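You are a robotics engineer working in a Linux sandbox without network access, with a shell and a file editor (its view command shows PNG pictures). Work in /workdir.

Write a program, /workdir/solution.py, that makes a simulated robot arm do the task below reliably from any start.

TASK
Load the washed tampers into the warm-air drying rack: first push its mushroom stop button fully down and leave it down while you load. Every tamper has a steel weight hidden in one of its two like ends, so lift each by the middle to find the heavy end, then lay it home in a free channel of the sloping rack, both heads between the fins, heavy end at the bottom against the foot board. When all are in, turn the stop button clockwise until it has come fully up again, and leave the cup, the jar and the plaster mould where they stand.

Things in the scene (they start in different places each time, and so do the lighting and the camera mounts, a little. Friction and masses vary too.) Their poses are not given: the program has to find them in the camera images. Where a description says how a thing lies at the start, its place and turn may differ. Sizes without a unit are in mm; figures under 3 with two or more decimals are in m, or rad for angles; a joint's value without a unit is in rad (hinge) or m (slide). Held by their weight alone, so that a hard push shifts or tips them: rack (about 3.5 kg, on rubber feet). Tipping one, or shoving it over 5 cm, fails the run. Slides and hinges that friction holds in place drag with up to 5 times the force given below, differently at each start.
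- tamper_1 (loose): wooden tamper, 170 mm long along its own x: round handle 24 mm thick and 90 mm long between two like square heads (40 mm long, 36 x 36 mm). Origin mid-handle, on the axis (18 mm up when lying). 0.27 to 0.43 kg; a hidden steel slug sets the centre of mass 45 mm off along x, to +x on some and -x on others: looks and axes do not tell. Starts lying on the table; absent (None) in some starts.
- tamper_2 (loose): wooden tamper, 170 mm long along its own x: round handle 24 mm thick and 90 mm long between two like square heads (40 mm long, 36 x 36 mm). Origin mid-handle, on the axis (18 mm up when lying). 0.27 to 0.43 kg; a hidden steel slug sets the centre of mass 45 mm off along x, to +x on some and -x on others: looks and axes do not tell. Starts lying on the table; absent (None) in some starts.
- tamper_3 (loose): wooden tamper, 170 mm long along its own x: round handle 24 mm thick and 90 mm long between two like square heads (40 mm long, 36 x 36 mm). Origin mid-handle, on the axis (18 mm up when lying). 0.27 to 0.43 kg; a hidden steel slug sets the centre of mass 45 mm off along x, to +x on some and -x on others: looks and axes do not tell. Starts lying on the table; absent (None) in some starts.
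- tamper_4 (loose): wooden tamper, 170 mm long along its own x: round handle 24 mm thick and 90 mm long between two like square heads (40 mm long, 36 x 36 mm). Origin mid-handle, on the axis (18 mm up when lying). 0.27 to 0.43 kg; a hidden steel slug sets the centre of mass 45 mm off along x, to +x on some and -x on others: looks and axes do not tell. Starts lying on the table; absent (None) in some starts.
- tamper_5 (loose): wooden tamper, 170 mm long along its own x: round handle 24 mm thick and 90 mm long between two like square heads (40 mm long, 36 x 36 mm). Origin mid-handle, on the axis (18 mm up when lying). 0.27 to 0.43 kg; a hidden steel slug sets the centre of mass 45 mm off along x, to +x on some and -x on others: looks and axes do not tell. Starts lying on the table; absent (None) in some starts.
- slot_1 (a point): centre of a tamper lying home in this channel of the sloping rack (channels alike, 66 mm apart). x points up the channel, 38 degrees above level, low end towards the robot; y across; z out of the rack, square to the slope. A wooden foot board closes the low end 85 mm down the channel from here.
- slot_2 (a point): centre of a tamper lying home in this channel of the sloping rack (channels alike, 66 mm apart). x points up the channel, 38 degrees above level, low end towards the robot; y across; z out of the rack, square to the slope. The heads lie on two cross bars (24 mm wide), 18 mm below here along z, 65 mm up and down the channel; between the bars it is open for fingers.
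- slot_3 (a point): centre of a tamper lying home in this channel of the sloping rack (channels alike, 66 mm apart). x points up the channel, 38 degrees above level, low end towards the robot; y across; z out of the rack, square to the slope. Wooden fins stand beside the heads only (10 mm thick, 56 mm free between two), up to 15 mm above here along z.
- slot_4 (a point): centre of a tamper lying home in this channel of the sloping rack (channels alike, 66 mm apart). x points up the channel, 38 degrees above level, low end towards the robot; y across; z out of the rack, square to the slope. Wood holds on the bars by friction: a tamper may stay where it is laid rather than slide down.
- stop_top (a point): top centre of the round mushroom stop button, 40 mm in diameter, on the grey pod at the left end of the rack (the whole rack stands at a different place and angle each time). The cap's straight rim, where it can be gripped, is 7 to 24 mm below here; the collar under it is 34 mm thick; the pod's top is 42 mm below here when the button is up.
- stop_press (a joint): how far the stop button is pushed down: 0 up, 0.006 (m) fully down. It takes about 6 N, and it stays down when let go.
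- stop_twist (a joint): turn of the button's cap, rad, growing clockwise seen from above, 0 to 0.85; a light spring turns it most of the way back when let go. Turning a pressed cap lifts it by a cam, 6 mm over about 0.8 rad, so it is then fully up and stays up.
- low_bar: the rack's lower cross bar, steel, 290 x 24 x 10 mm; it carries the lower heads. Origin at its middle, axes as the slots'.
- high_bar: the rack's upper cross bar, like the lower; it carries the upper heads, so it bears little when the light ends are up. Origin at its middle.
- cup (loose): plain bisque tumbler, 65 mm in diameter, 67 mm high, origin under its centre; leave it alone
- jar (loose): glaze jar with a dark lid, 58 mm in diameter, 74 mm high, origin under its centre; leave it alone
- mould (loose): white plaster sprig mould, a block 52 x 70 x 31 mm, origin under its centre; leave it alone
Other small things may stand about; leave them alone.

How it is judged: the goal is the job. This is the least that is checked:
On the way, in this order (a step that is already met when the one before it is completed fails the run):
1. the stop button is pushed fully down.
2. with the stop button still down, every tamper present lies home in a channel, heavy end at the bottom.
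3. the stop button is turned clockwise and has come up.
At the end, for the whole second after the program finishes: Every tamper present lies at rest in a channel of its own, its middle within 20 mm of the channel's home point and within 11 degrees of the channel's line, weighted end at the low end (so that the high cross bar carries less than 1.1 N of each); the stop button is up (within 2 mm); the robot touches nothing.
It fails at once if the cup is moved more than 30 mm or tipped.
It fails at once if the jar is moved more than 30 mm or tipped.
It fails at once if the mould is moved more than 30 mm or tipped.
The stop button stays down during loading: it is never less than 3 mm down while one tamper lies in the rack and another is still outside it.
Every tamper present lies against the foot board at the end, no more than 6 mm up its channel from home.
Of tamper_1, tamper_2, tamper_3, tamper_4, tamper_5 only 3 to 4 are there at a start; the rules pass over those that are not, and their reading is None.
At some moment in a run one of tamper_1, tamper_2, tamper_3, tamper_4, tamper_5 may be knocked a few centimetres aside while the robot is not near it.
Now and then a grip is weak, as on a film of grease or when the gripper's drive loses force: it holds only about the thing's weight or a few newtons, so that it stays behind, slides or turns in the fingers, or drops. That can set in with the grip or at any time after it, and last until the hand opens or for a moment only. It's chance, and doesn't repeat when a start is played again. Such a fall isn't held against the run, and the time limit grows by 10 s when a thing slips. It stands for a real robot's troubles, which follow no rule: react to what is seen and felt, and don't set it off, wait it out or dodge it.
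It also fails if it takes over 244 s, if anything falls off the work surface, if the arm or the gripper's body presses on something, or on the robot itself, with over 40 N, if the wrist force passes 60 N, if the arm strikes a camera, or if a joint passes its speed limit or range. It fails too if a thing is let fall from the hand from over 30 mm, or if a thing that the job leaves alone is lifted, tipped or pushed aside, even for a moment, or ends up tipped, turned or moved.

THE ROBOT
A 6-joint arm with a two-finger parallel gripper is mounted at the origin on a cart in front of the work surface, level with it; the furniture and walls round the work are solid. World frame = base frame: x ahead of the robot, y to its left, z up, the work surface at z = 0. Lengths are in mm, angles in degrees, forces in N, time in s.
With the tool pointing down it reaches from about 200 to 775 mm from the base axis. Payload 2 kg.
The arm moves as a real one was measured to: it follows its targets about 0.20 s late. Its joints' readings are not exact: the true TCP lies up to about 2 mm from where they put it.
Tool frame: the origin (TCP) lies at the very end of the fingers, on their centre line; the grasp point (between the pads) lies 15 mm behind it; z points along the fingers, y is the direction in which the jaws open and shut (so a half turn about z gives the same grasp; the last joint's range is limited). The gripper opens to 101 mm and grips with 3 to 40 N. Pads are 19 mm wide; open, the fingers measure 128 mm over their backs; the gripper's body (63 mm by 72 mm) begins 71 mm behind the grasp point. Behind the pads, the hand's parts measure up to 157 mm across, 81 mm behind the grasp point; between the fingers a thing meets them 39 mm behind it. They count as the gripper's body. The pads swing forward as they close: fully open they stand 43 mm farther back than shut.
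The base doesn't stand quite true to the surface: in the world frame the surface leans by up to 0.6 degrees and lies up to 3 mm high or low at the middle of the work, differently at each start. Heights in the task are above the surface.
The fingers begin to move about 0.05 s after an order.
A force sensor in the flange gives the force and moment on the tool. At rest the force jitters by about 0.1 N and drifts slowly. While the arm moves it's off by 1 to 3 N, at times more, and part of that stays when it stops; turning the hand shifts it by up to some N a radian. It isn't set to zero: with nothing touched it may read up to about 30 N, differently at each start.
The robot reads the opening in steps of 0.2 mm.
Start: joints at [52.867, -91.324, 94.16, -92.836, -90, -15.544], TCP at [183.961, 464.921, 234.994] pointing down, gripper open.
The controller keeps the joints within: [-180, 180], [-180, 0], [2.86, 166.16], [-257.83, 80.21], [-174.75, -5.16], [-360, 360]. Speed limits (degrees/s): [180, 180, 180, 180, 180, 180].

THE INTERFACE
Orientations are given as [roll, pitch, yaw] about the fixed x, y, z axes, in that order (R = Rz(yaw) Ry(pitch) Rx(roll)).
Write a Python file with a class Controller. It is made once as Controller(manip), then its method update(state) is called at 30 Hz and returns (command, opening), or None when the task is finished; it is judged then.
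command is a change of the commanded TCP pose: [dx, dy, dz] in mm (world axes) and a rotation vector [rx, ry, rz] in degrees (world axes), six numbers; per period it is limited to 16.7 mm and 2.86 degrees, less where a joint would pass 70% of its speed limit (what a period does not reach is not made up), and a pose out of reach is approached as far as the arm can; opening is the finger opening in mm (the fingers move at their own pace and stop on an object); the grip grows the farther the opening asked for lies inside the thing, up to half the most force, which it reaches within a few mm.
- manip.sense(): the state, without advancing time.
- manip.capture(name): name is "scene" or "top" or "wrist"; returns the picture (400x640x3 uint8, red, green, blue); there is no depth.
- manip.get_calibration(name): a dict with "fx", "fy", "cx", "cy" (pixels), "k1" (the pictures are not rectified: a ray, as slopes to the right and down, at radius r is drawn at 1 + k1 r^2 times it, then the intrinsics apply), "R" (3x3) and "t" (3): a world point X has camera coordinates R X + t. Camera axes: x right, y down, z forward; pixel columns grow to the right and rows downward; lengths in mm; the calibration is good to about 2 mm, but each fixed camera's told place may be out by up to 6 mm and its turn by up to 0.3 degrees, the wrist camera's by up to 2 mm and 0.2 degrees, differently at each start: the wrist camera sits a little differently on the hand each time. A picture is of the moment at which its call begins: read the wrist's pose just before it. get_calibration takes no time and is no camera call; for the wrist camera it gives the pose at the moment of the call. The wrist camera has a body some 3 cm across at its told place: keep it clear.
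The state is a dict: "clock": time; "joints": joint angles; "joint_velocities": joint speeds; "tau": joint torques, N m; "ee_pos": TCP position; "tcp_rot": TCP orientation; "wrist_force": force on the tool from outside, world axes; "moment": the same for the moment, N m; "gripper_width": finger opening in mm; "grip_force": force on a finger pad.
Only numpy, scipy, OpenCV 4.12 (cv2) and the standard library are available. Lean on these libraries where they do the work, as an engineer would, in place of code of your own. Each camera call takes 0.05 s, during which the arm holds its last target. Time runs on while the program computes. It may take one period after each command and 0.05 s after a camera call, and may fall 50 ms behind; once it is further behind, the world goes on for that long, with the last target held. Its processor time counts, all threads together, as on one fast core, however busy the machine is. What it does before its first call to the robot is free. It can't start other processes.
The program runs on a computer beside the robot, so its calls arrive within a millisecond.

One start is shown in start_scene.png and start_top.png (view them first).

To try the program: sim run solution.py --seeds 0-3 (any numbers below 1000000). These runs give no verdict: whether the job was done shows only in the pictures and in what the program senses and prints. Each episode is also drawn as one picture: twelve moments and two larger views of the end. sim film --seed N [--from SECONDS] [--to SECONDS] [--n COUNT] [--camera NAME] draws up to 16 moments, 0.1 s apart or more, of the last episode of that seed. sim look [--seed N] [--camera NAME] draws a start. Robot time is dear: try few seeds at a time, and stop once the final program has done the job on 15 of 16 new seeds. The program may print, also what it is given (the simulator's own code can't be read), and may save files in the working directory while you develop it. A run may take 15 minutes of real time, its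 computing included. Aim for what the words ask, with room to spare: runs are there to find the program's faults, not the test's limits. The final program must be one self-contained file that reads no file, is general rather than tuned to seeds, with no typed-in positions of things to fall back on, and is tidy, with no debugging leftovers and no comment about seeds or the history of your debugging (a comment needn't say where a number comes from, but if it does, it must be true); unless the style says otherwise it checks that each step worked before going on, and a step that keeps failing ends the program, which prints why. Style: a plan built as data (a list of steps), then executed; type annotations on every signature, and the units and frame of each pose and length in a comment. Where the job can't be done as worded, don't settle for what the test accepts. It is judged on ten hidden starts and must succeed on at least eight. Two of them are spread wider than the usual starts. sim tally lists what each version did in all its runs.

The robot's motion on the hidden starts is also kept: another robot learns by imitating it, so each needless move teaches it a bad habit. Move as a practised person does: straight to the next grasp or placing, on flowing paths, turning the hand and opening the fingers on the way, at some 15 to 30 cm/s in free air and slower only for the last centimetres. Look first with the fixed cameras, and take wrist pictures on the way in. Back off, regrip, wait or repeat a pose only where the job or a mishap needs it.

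View /workdir/start_scene.png

View /workdir/start_top.png

```bash
cd /workdir; ls -la; sim --help; sim run --help; sim look --help; sim film --help; nproc; python3 -c "import cv2,scipy,sys;print(cv2.__version__,scipy.__version__,sys.version)"; pip list 2>/dev/null
```

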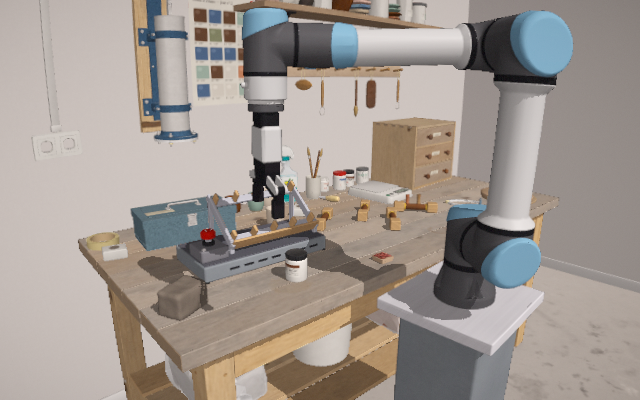

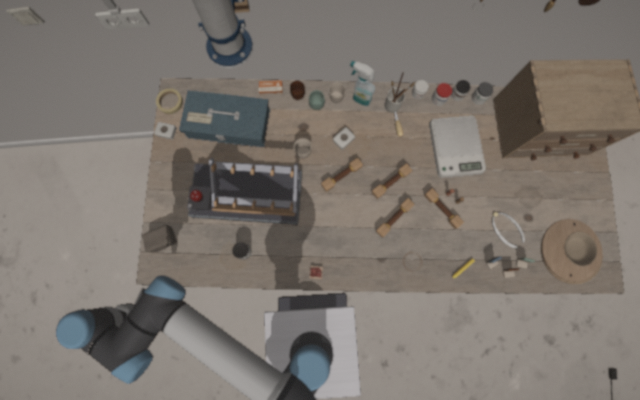

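```text
total 624
drwxr-xr-x  3 agent agent   4096 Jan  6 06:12 .
drwxr-xr-x 23 root  root    4096 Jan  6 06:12 ..
drwxr-xr-x  2 agent agent   4096 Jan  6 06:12 pics
-rw-r--r--  1 agent agent 333261 Jan  1  1970 start_scene.png
-rw-r--r--  1 agent agent 288301 Jan  1  1970 start_top.png
usage: sim [-h] {run,look,film,tally} ...

positional arguments:
  {run,look,film,tally}

options:
  -h, --help            show this help message and exit
usage: sim run [-h] [--seeds SEEDS] [--film] program

positional arguments:
  program

options:
  -h, --help     show this help message and exit
  --seeds SEEDS
  --film
usage: sim look [-h] [--seed SEED] [--camera CAMERA]

options:
  -h, --help       show this help message and exit
  --seed SEED
  --camera CAMERA
usage: sim film [-h] [--seed SEED] [--from START] [--to STOP] [--n N]
                [--camera CAMERA]

options:
  -h, --help       show this help message and exit
  --seed SEED
  --from START
  --to STOP
  --n N
  --camera CAMERA
4
4.12.0 1.16.1 3.13.15 (main, Aug  5 2026, 12:25:43) [GCC 15.3.0]
```

```bash
cd /workdir; for s in 0 1 2 3; do for c in top scene wrist; do sim look --seed $s --camera $c; done; done; ls pics; sim tally
```

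```text
picture: /workdir/pics/look_1.png
picture: /workdir/pics/look_2.png
picture: /workdir/pics/look_3.png
picture: /workdir/pics/look_4.png
picture: /workdir/pics/look_5.png
picture: /workdir/pics/look_6.png
picture: /workdir/pics/look_7.png
picture: /workdir/pics/look_8.png
picture: /workdir/pics/look_9.png
picture: /workdir/pics/look_10.png
picture: /workdir/pics/look_11.png
picture: /workdir/pics/look_12.png
look_1.png
look_10.png
look_11.png
look_12.png
look_2.png
look_3.png
look_4.png
look_5.png
look_6.png
look_7.png
look_8.png
look_9.png
no runs yet
```

```bash
cd /workdir; python3 -c "
import cv2,numpy as np
I=[cv2.imread(f'pics/look_{i}.png') for i in range(1,13)]
print([i.shape for i in I])
cv2.imwrite('m.png',np.vstack([np.hstack(I[3*k:3*k+3]) for k in range(4)]))
cv2.imwrite('m2.png',cv2.resize(I[0][100:320,130:520],None,fx=4,fy=4,interpolation=cv2.INTER_CUBIC))
"
```

View /workdir/m.png

View /workdir/m2.png

```text
[(400, 640, 3), (400, 640, 3), (400, 640, 3), (400, 640, 3), (400, 640, 3), (400, 640, 3), (400, 640, 3), (400, 640, 3), (400, 640, 3), (400, 640, 3), (400, 640, 3), (400, 640, 3)]
```

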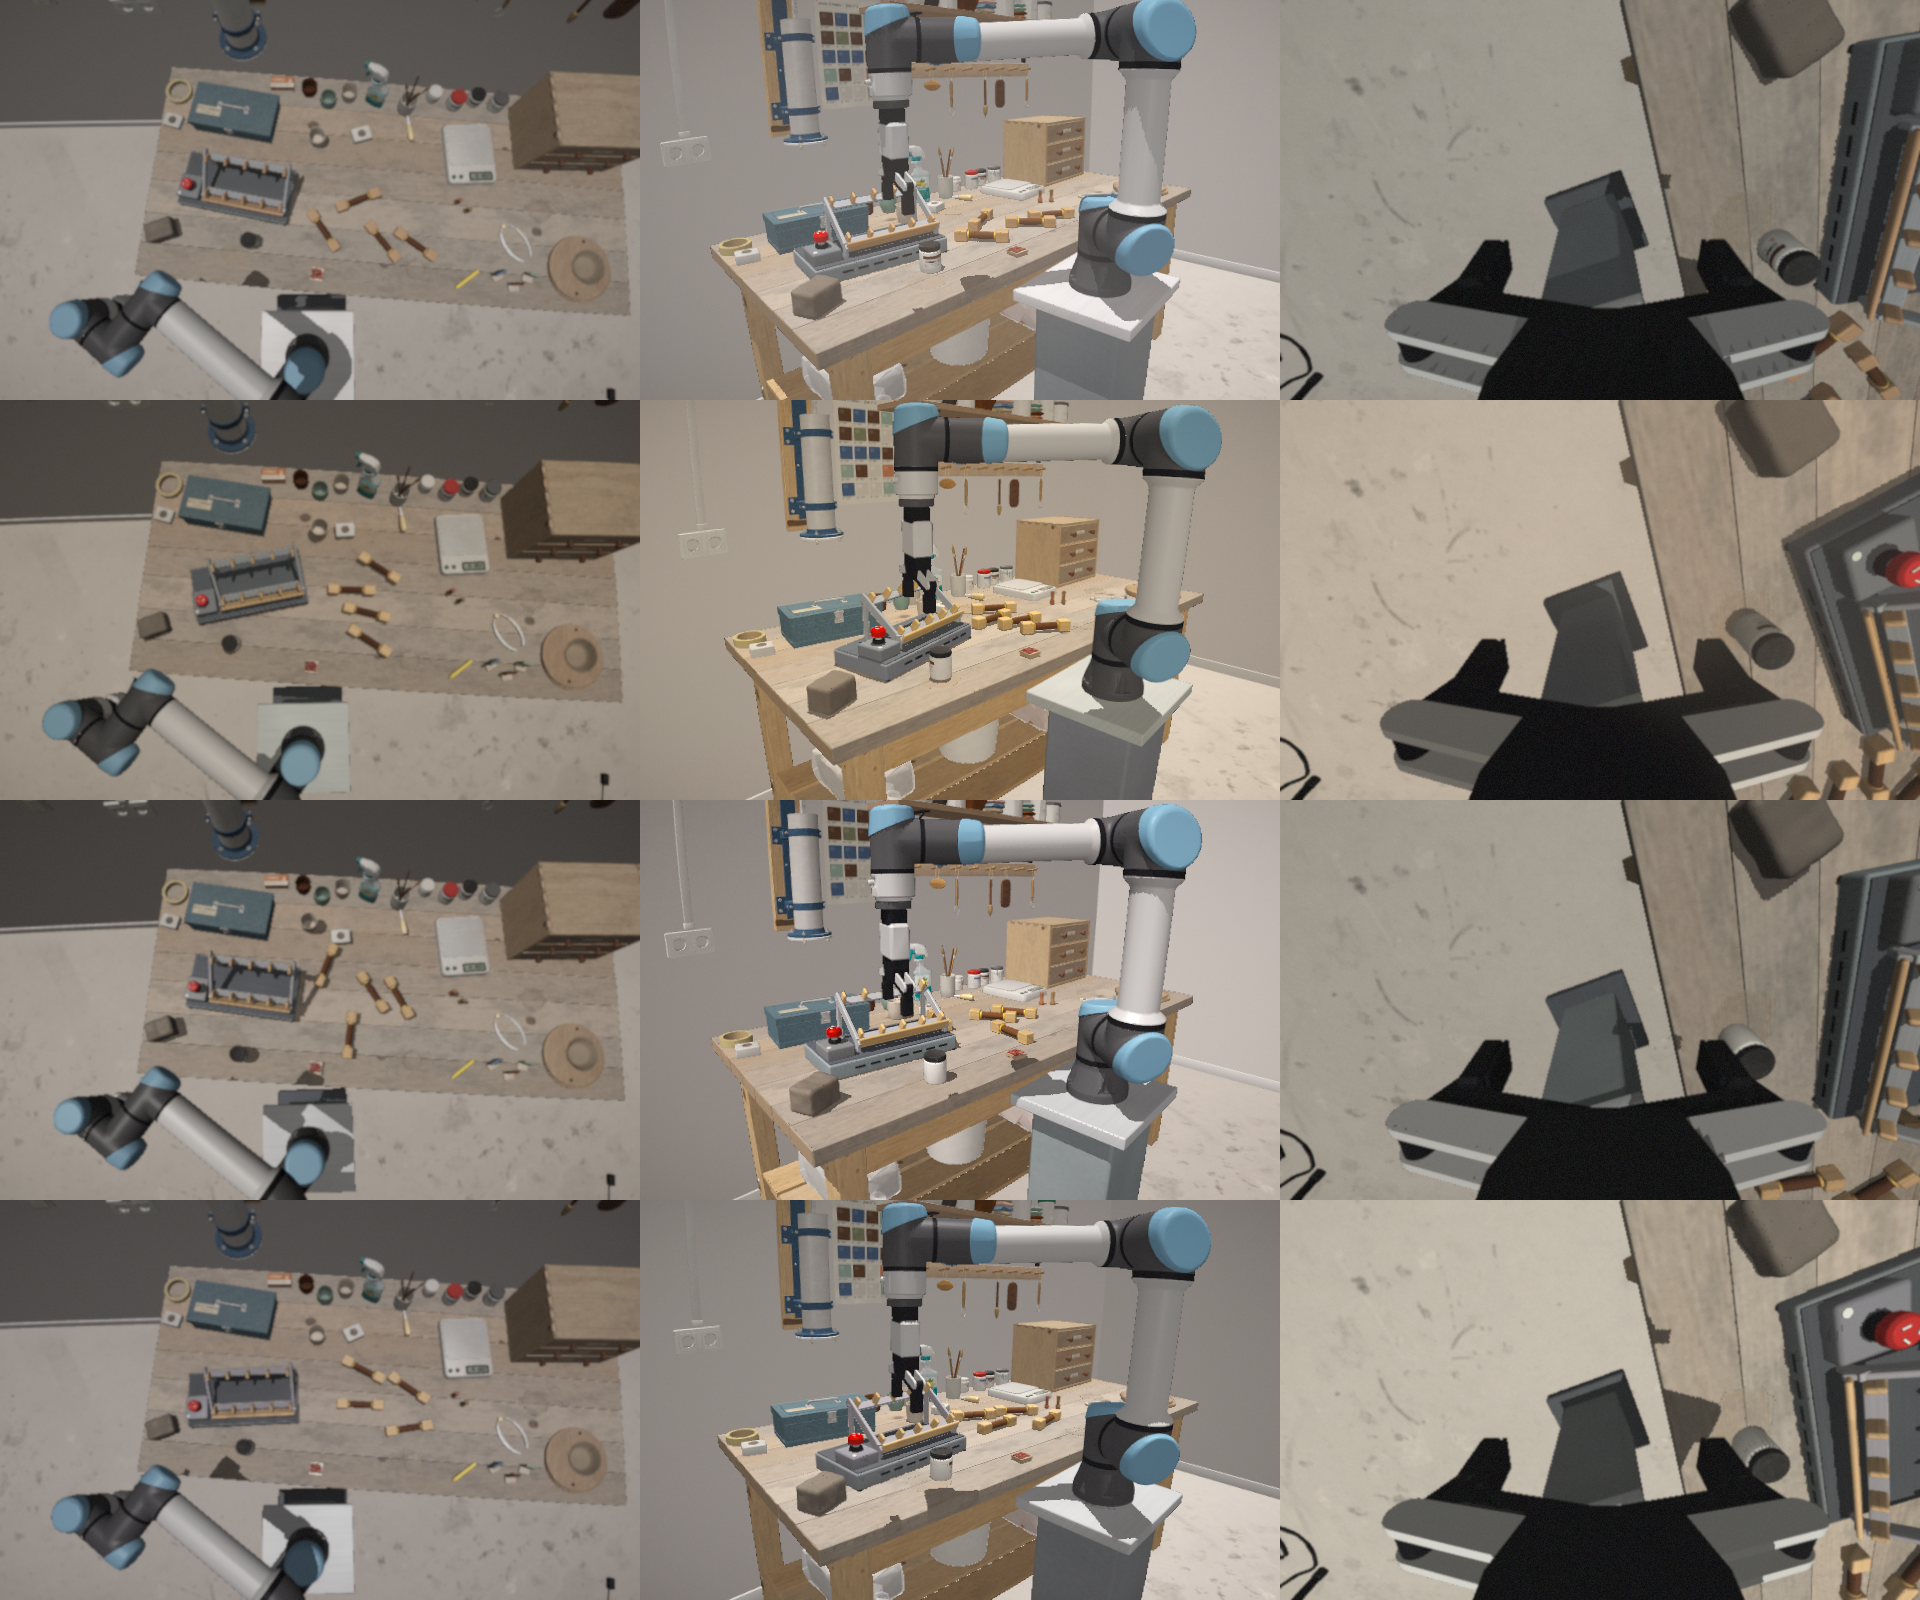

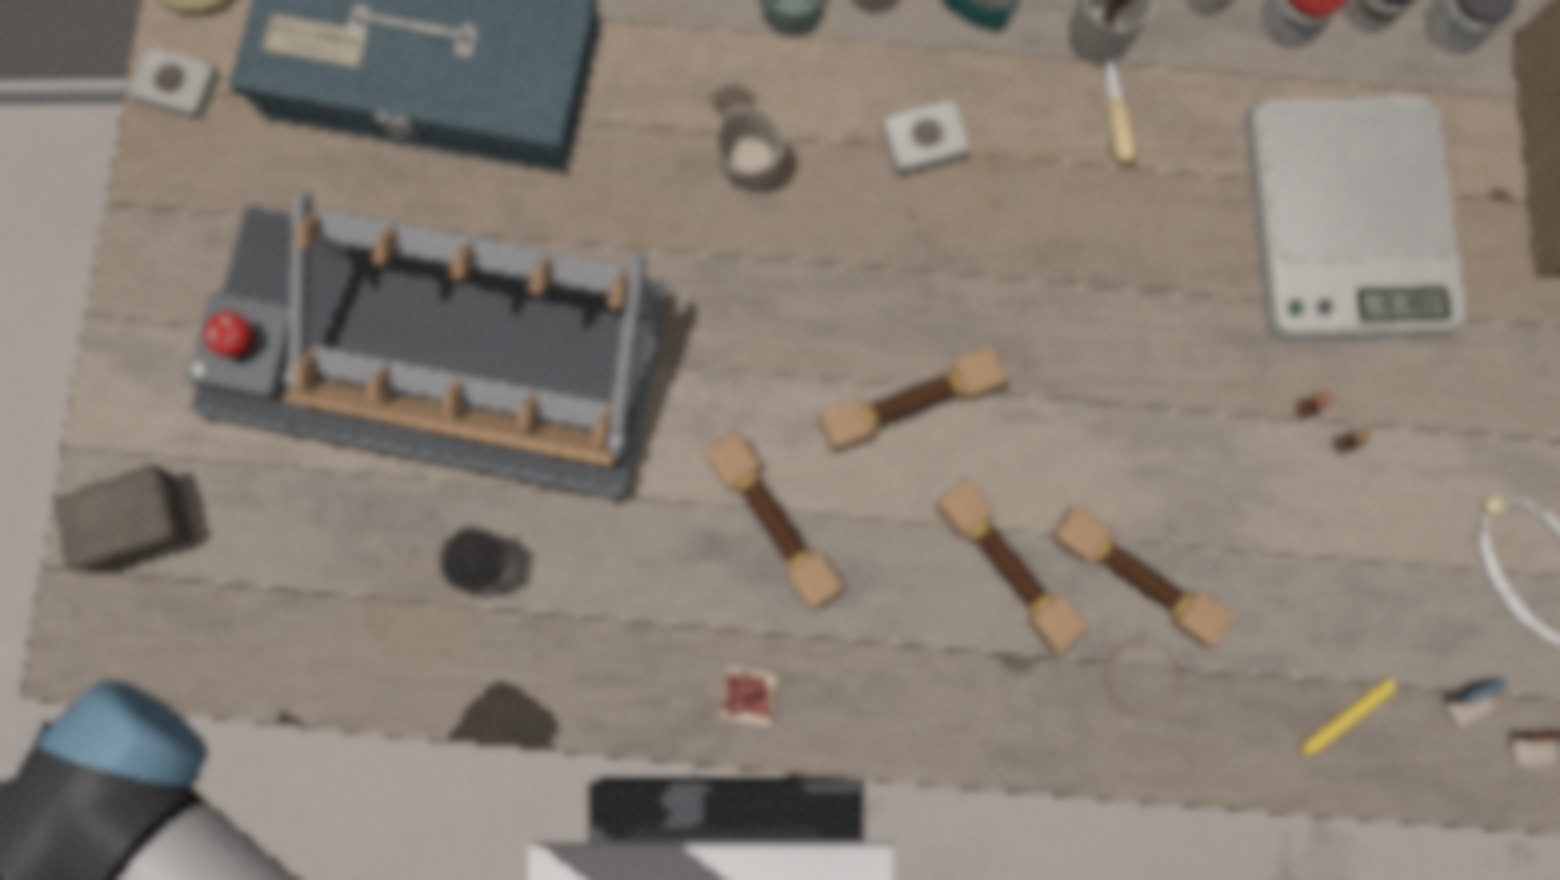

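```bash
cd /workdir; mkdir -p data; cat > snap.py <<'E'
import numpy as np, pickle, time, os
class Controller:
    def __init__(s,m): s.m=m
    def update(s,st):
        d={'st':st}
        for n in ('top','scene','wrist'):
            d[n]=(s.m.capture(n),s.m.get_calibration(n))
        k=len([f for f in os.listdir('/workdir/data') if f.startswith('snap')])
        pickle.dump(d,open(f'/workdir/data/snap_{time.time_ns()}.pk','wb'))
        print(st)
        for n in ('top','scene','wrist'): print(n,d[n][1])
        return None
E
sim run snap.py --seeds 0-0; ls data
```

```text
seed 0: ran (1.45 s)
  peaks (forces smoothed over 0.04 s; joint_speed as a share of its limit): {'wrist_N': 0.03, 'joint_speed': 0.0}
  printed:
    {'clock': 0.0, 'joints': array([ 52.86635739, -91.32374297,  94.15988405, -92.83635155,
           -90.00021046, -15.54480335]), 'joint_velocities': array([ 0.06539921, -0.03060905, -0.09916205, -0.04739353, -0.09474956,
            0.00305086]), 'tau': array([-1.87143304e-03, -2.16061722e+01, -2.25069842e+01, -2.40580936e+00,
           -1.10590928e-02,  4.38057751e-03]), 'ee_pos': array([183.96477999, 464.91967289, 234.99386732]), 'tcp_rot': array([ 1.79999741e+02, -1.46359473e-04,  6.84111607e+01]), 'wrist_force': array([  4.09502056,   7.61115182, -12.73212659]), 'moment': array([ 0.18551551, -0.23736225, -0.08171822]), 'grip_force': 0.0, 'gripper_width': 100.77600000000001}
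    top {'fx': 388.4190140128622, 'fy': 388.4190140128622, 'cx': 320.00038692002863, 'cy': 190.85454317352819, 'k1': -0.06313706584965899, 'R': array([[-0.00449296, -0.99997969, -0.00452069],
           [-0.97882854,  0.00532293, -0.20461271],
           [ 0.20463262,  0.00350566, -0.97883257]]), 't': array([ -42.5614306 ,  568.28377723, 1316.47146876])}
    scene {'fx': 453.18142345002906, 'fy': 453.18142345002906, 'cx': 321.5000825738221, 'cy': 199.66738275089207, 'k1': -0.1194964081594071, 'R': array([[-0.73735032, -0.67486123, -0.02961113],
           [-0.16142158,  0.21859481, -0.96237175],
           [ 0.65594022, -0.70482525, -0.27011812]]), 't': array([ 334.5615763 ,  207.18525104, 1107.51938768])}
    wrist {'fx': 288.22960853724265, 'fy': 288.22960853724265, 'cx': 319.7335936915323, 'cy': 194.20012012525333, 'k1': -0.018958144911374406, 'R': array([[ 9.29904736e-01, -3.67800463e-01, -2.21211016e-05],
           [-3.38274898e-01, -8.55279273e-01,  3.92514279e-01],
           [-1.44385853e-01, -3.64993404e-01, -9.19745911e-01]]), 't': array([  1.54830158, 381.33966988, 606.9325754 ])}
1 run
snap_1799216009038075049.pk
```

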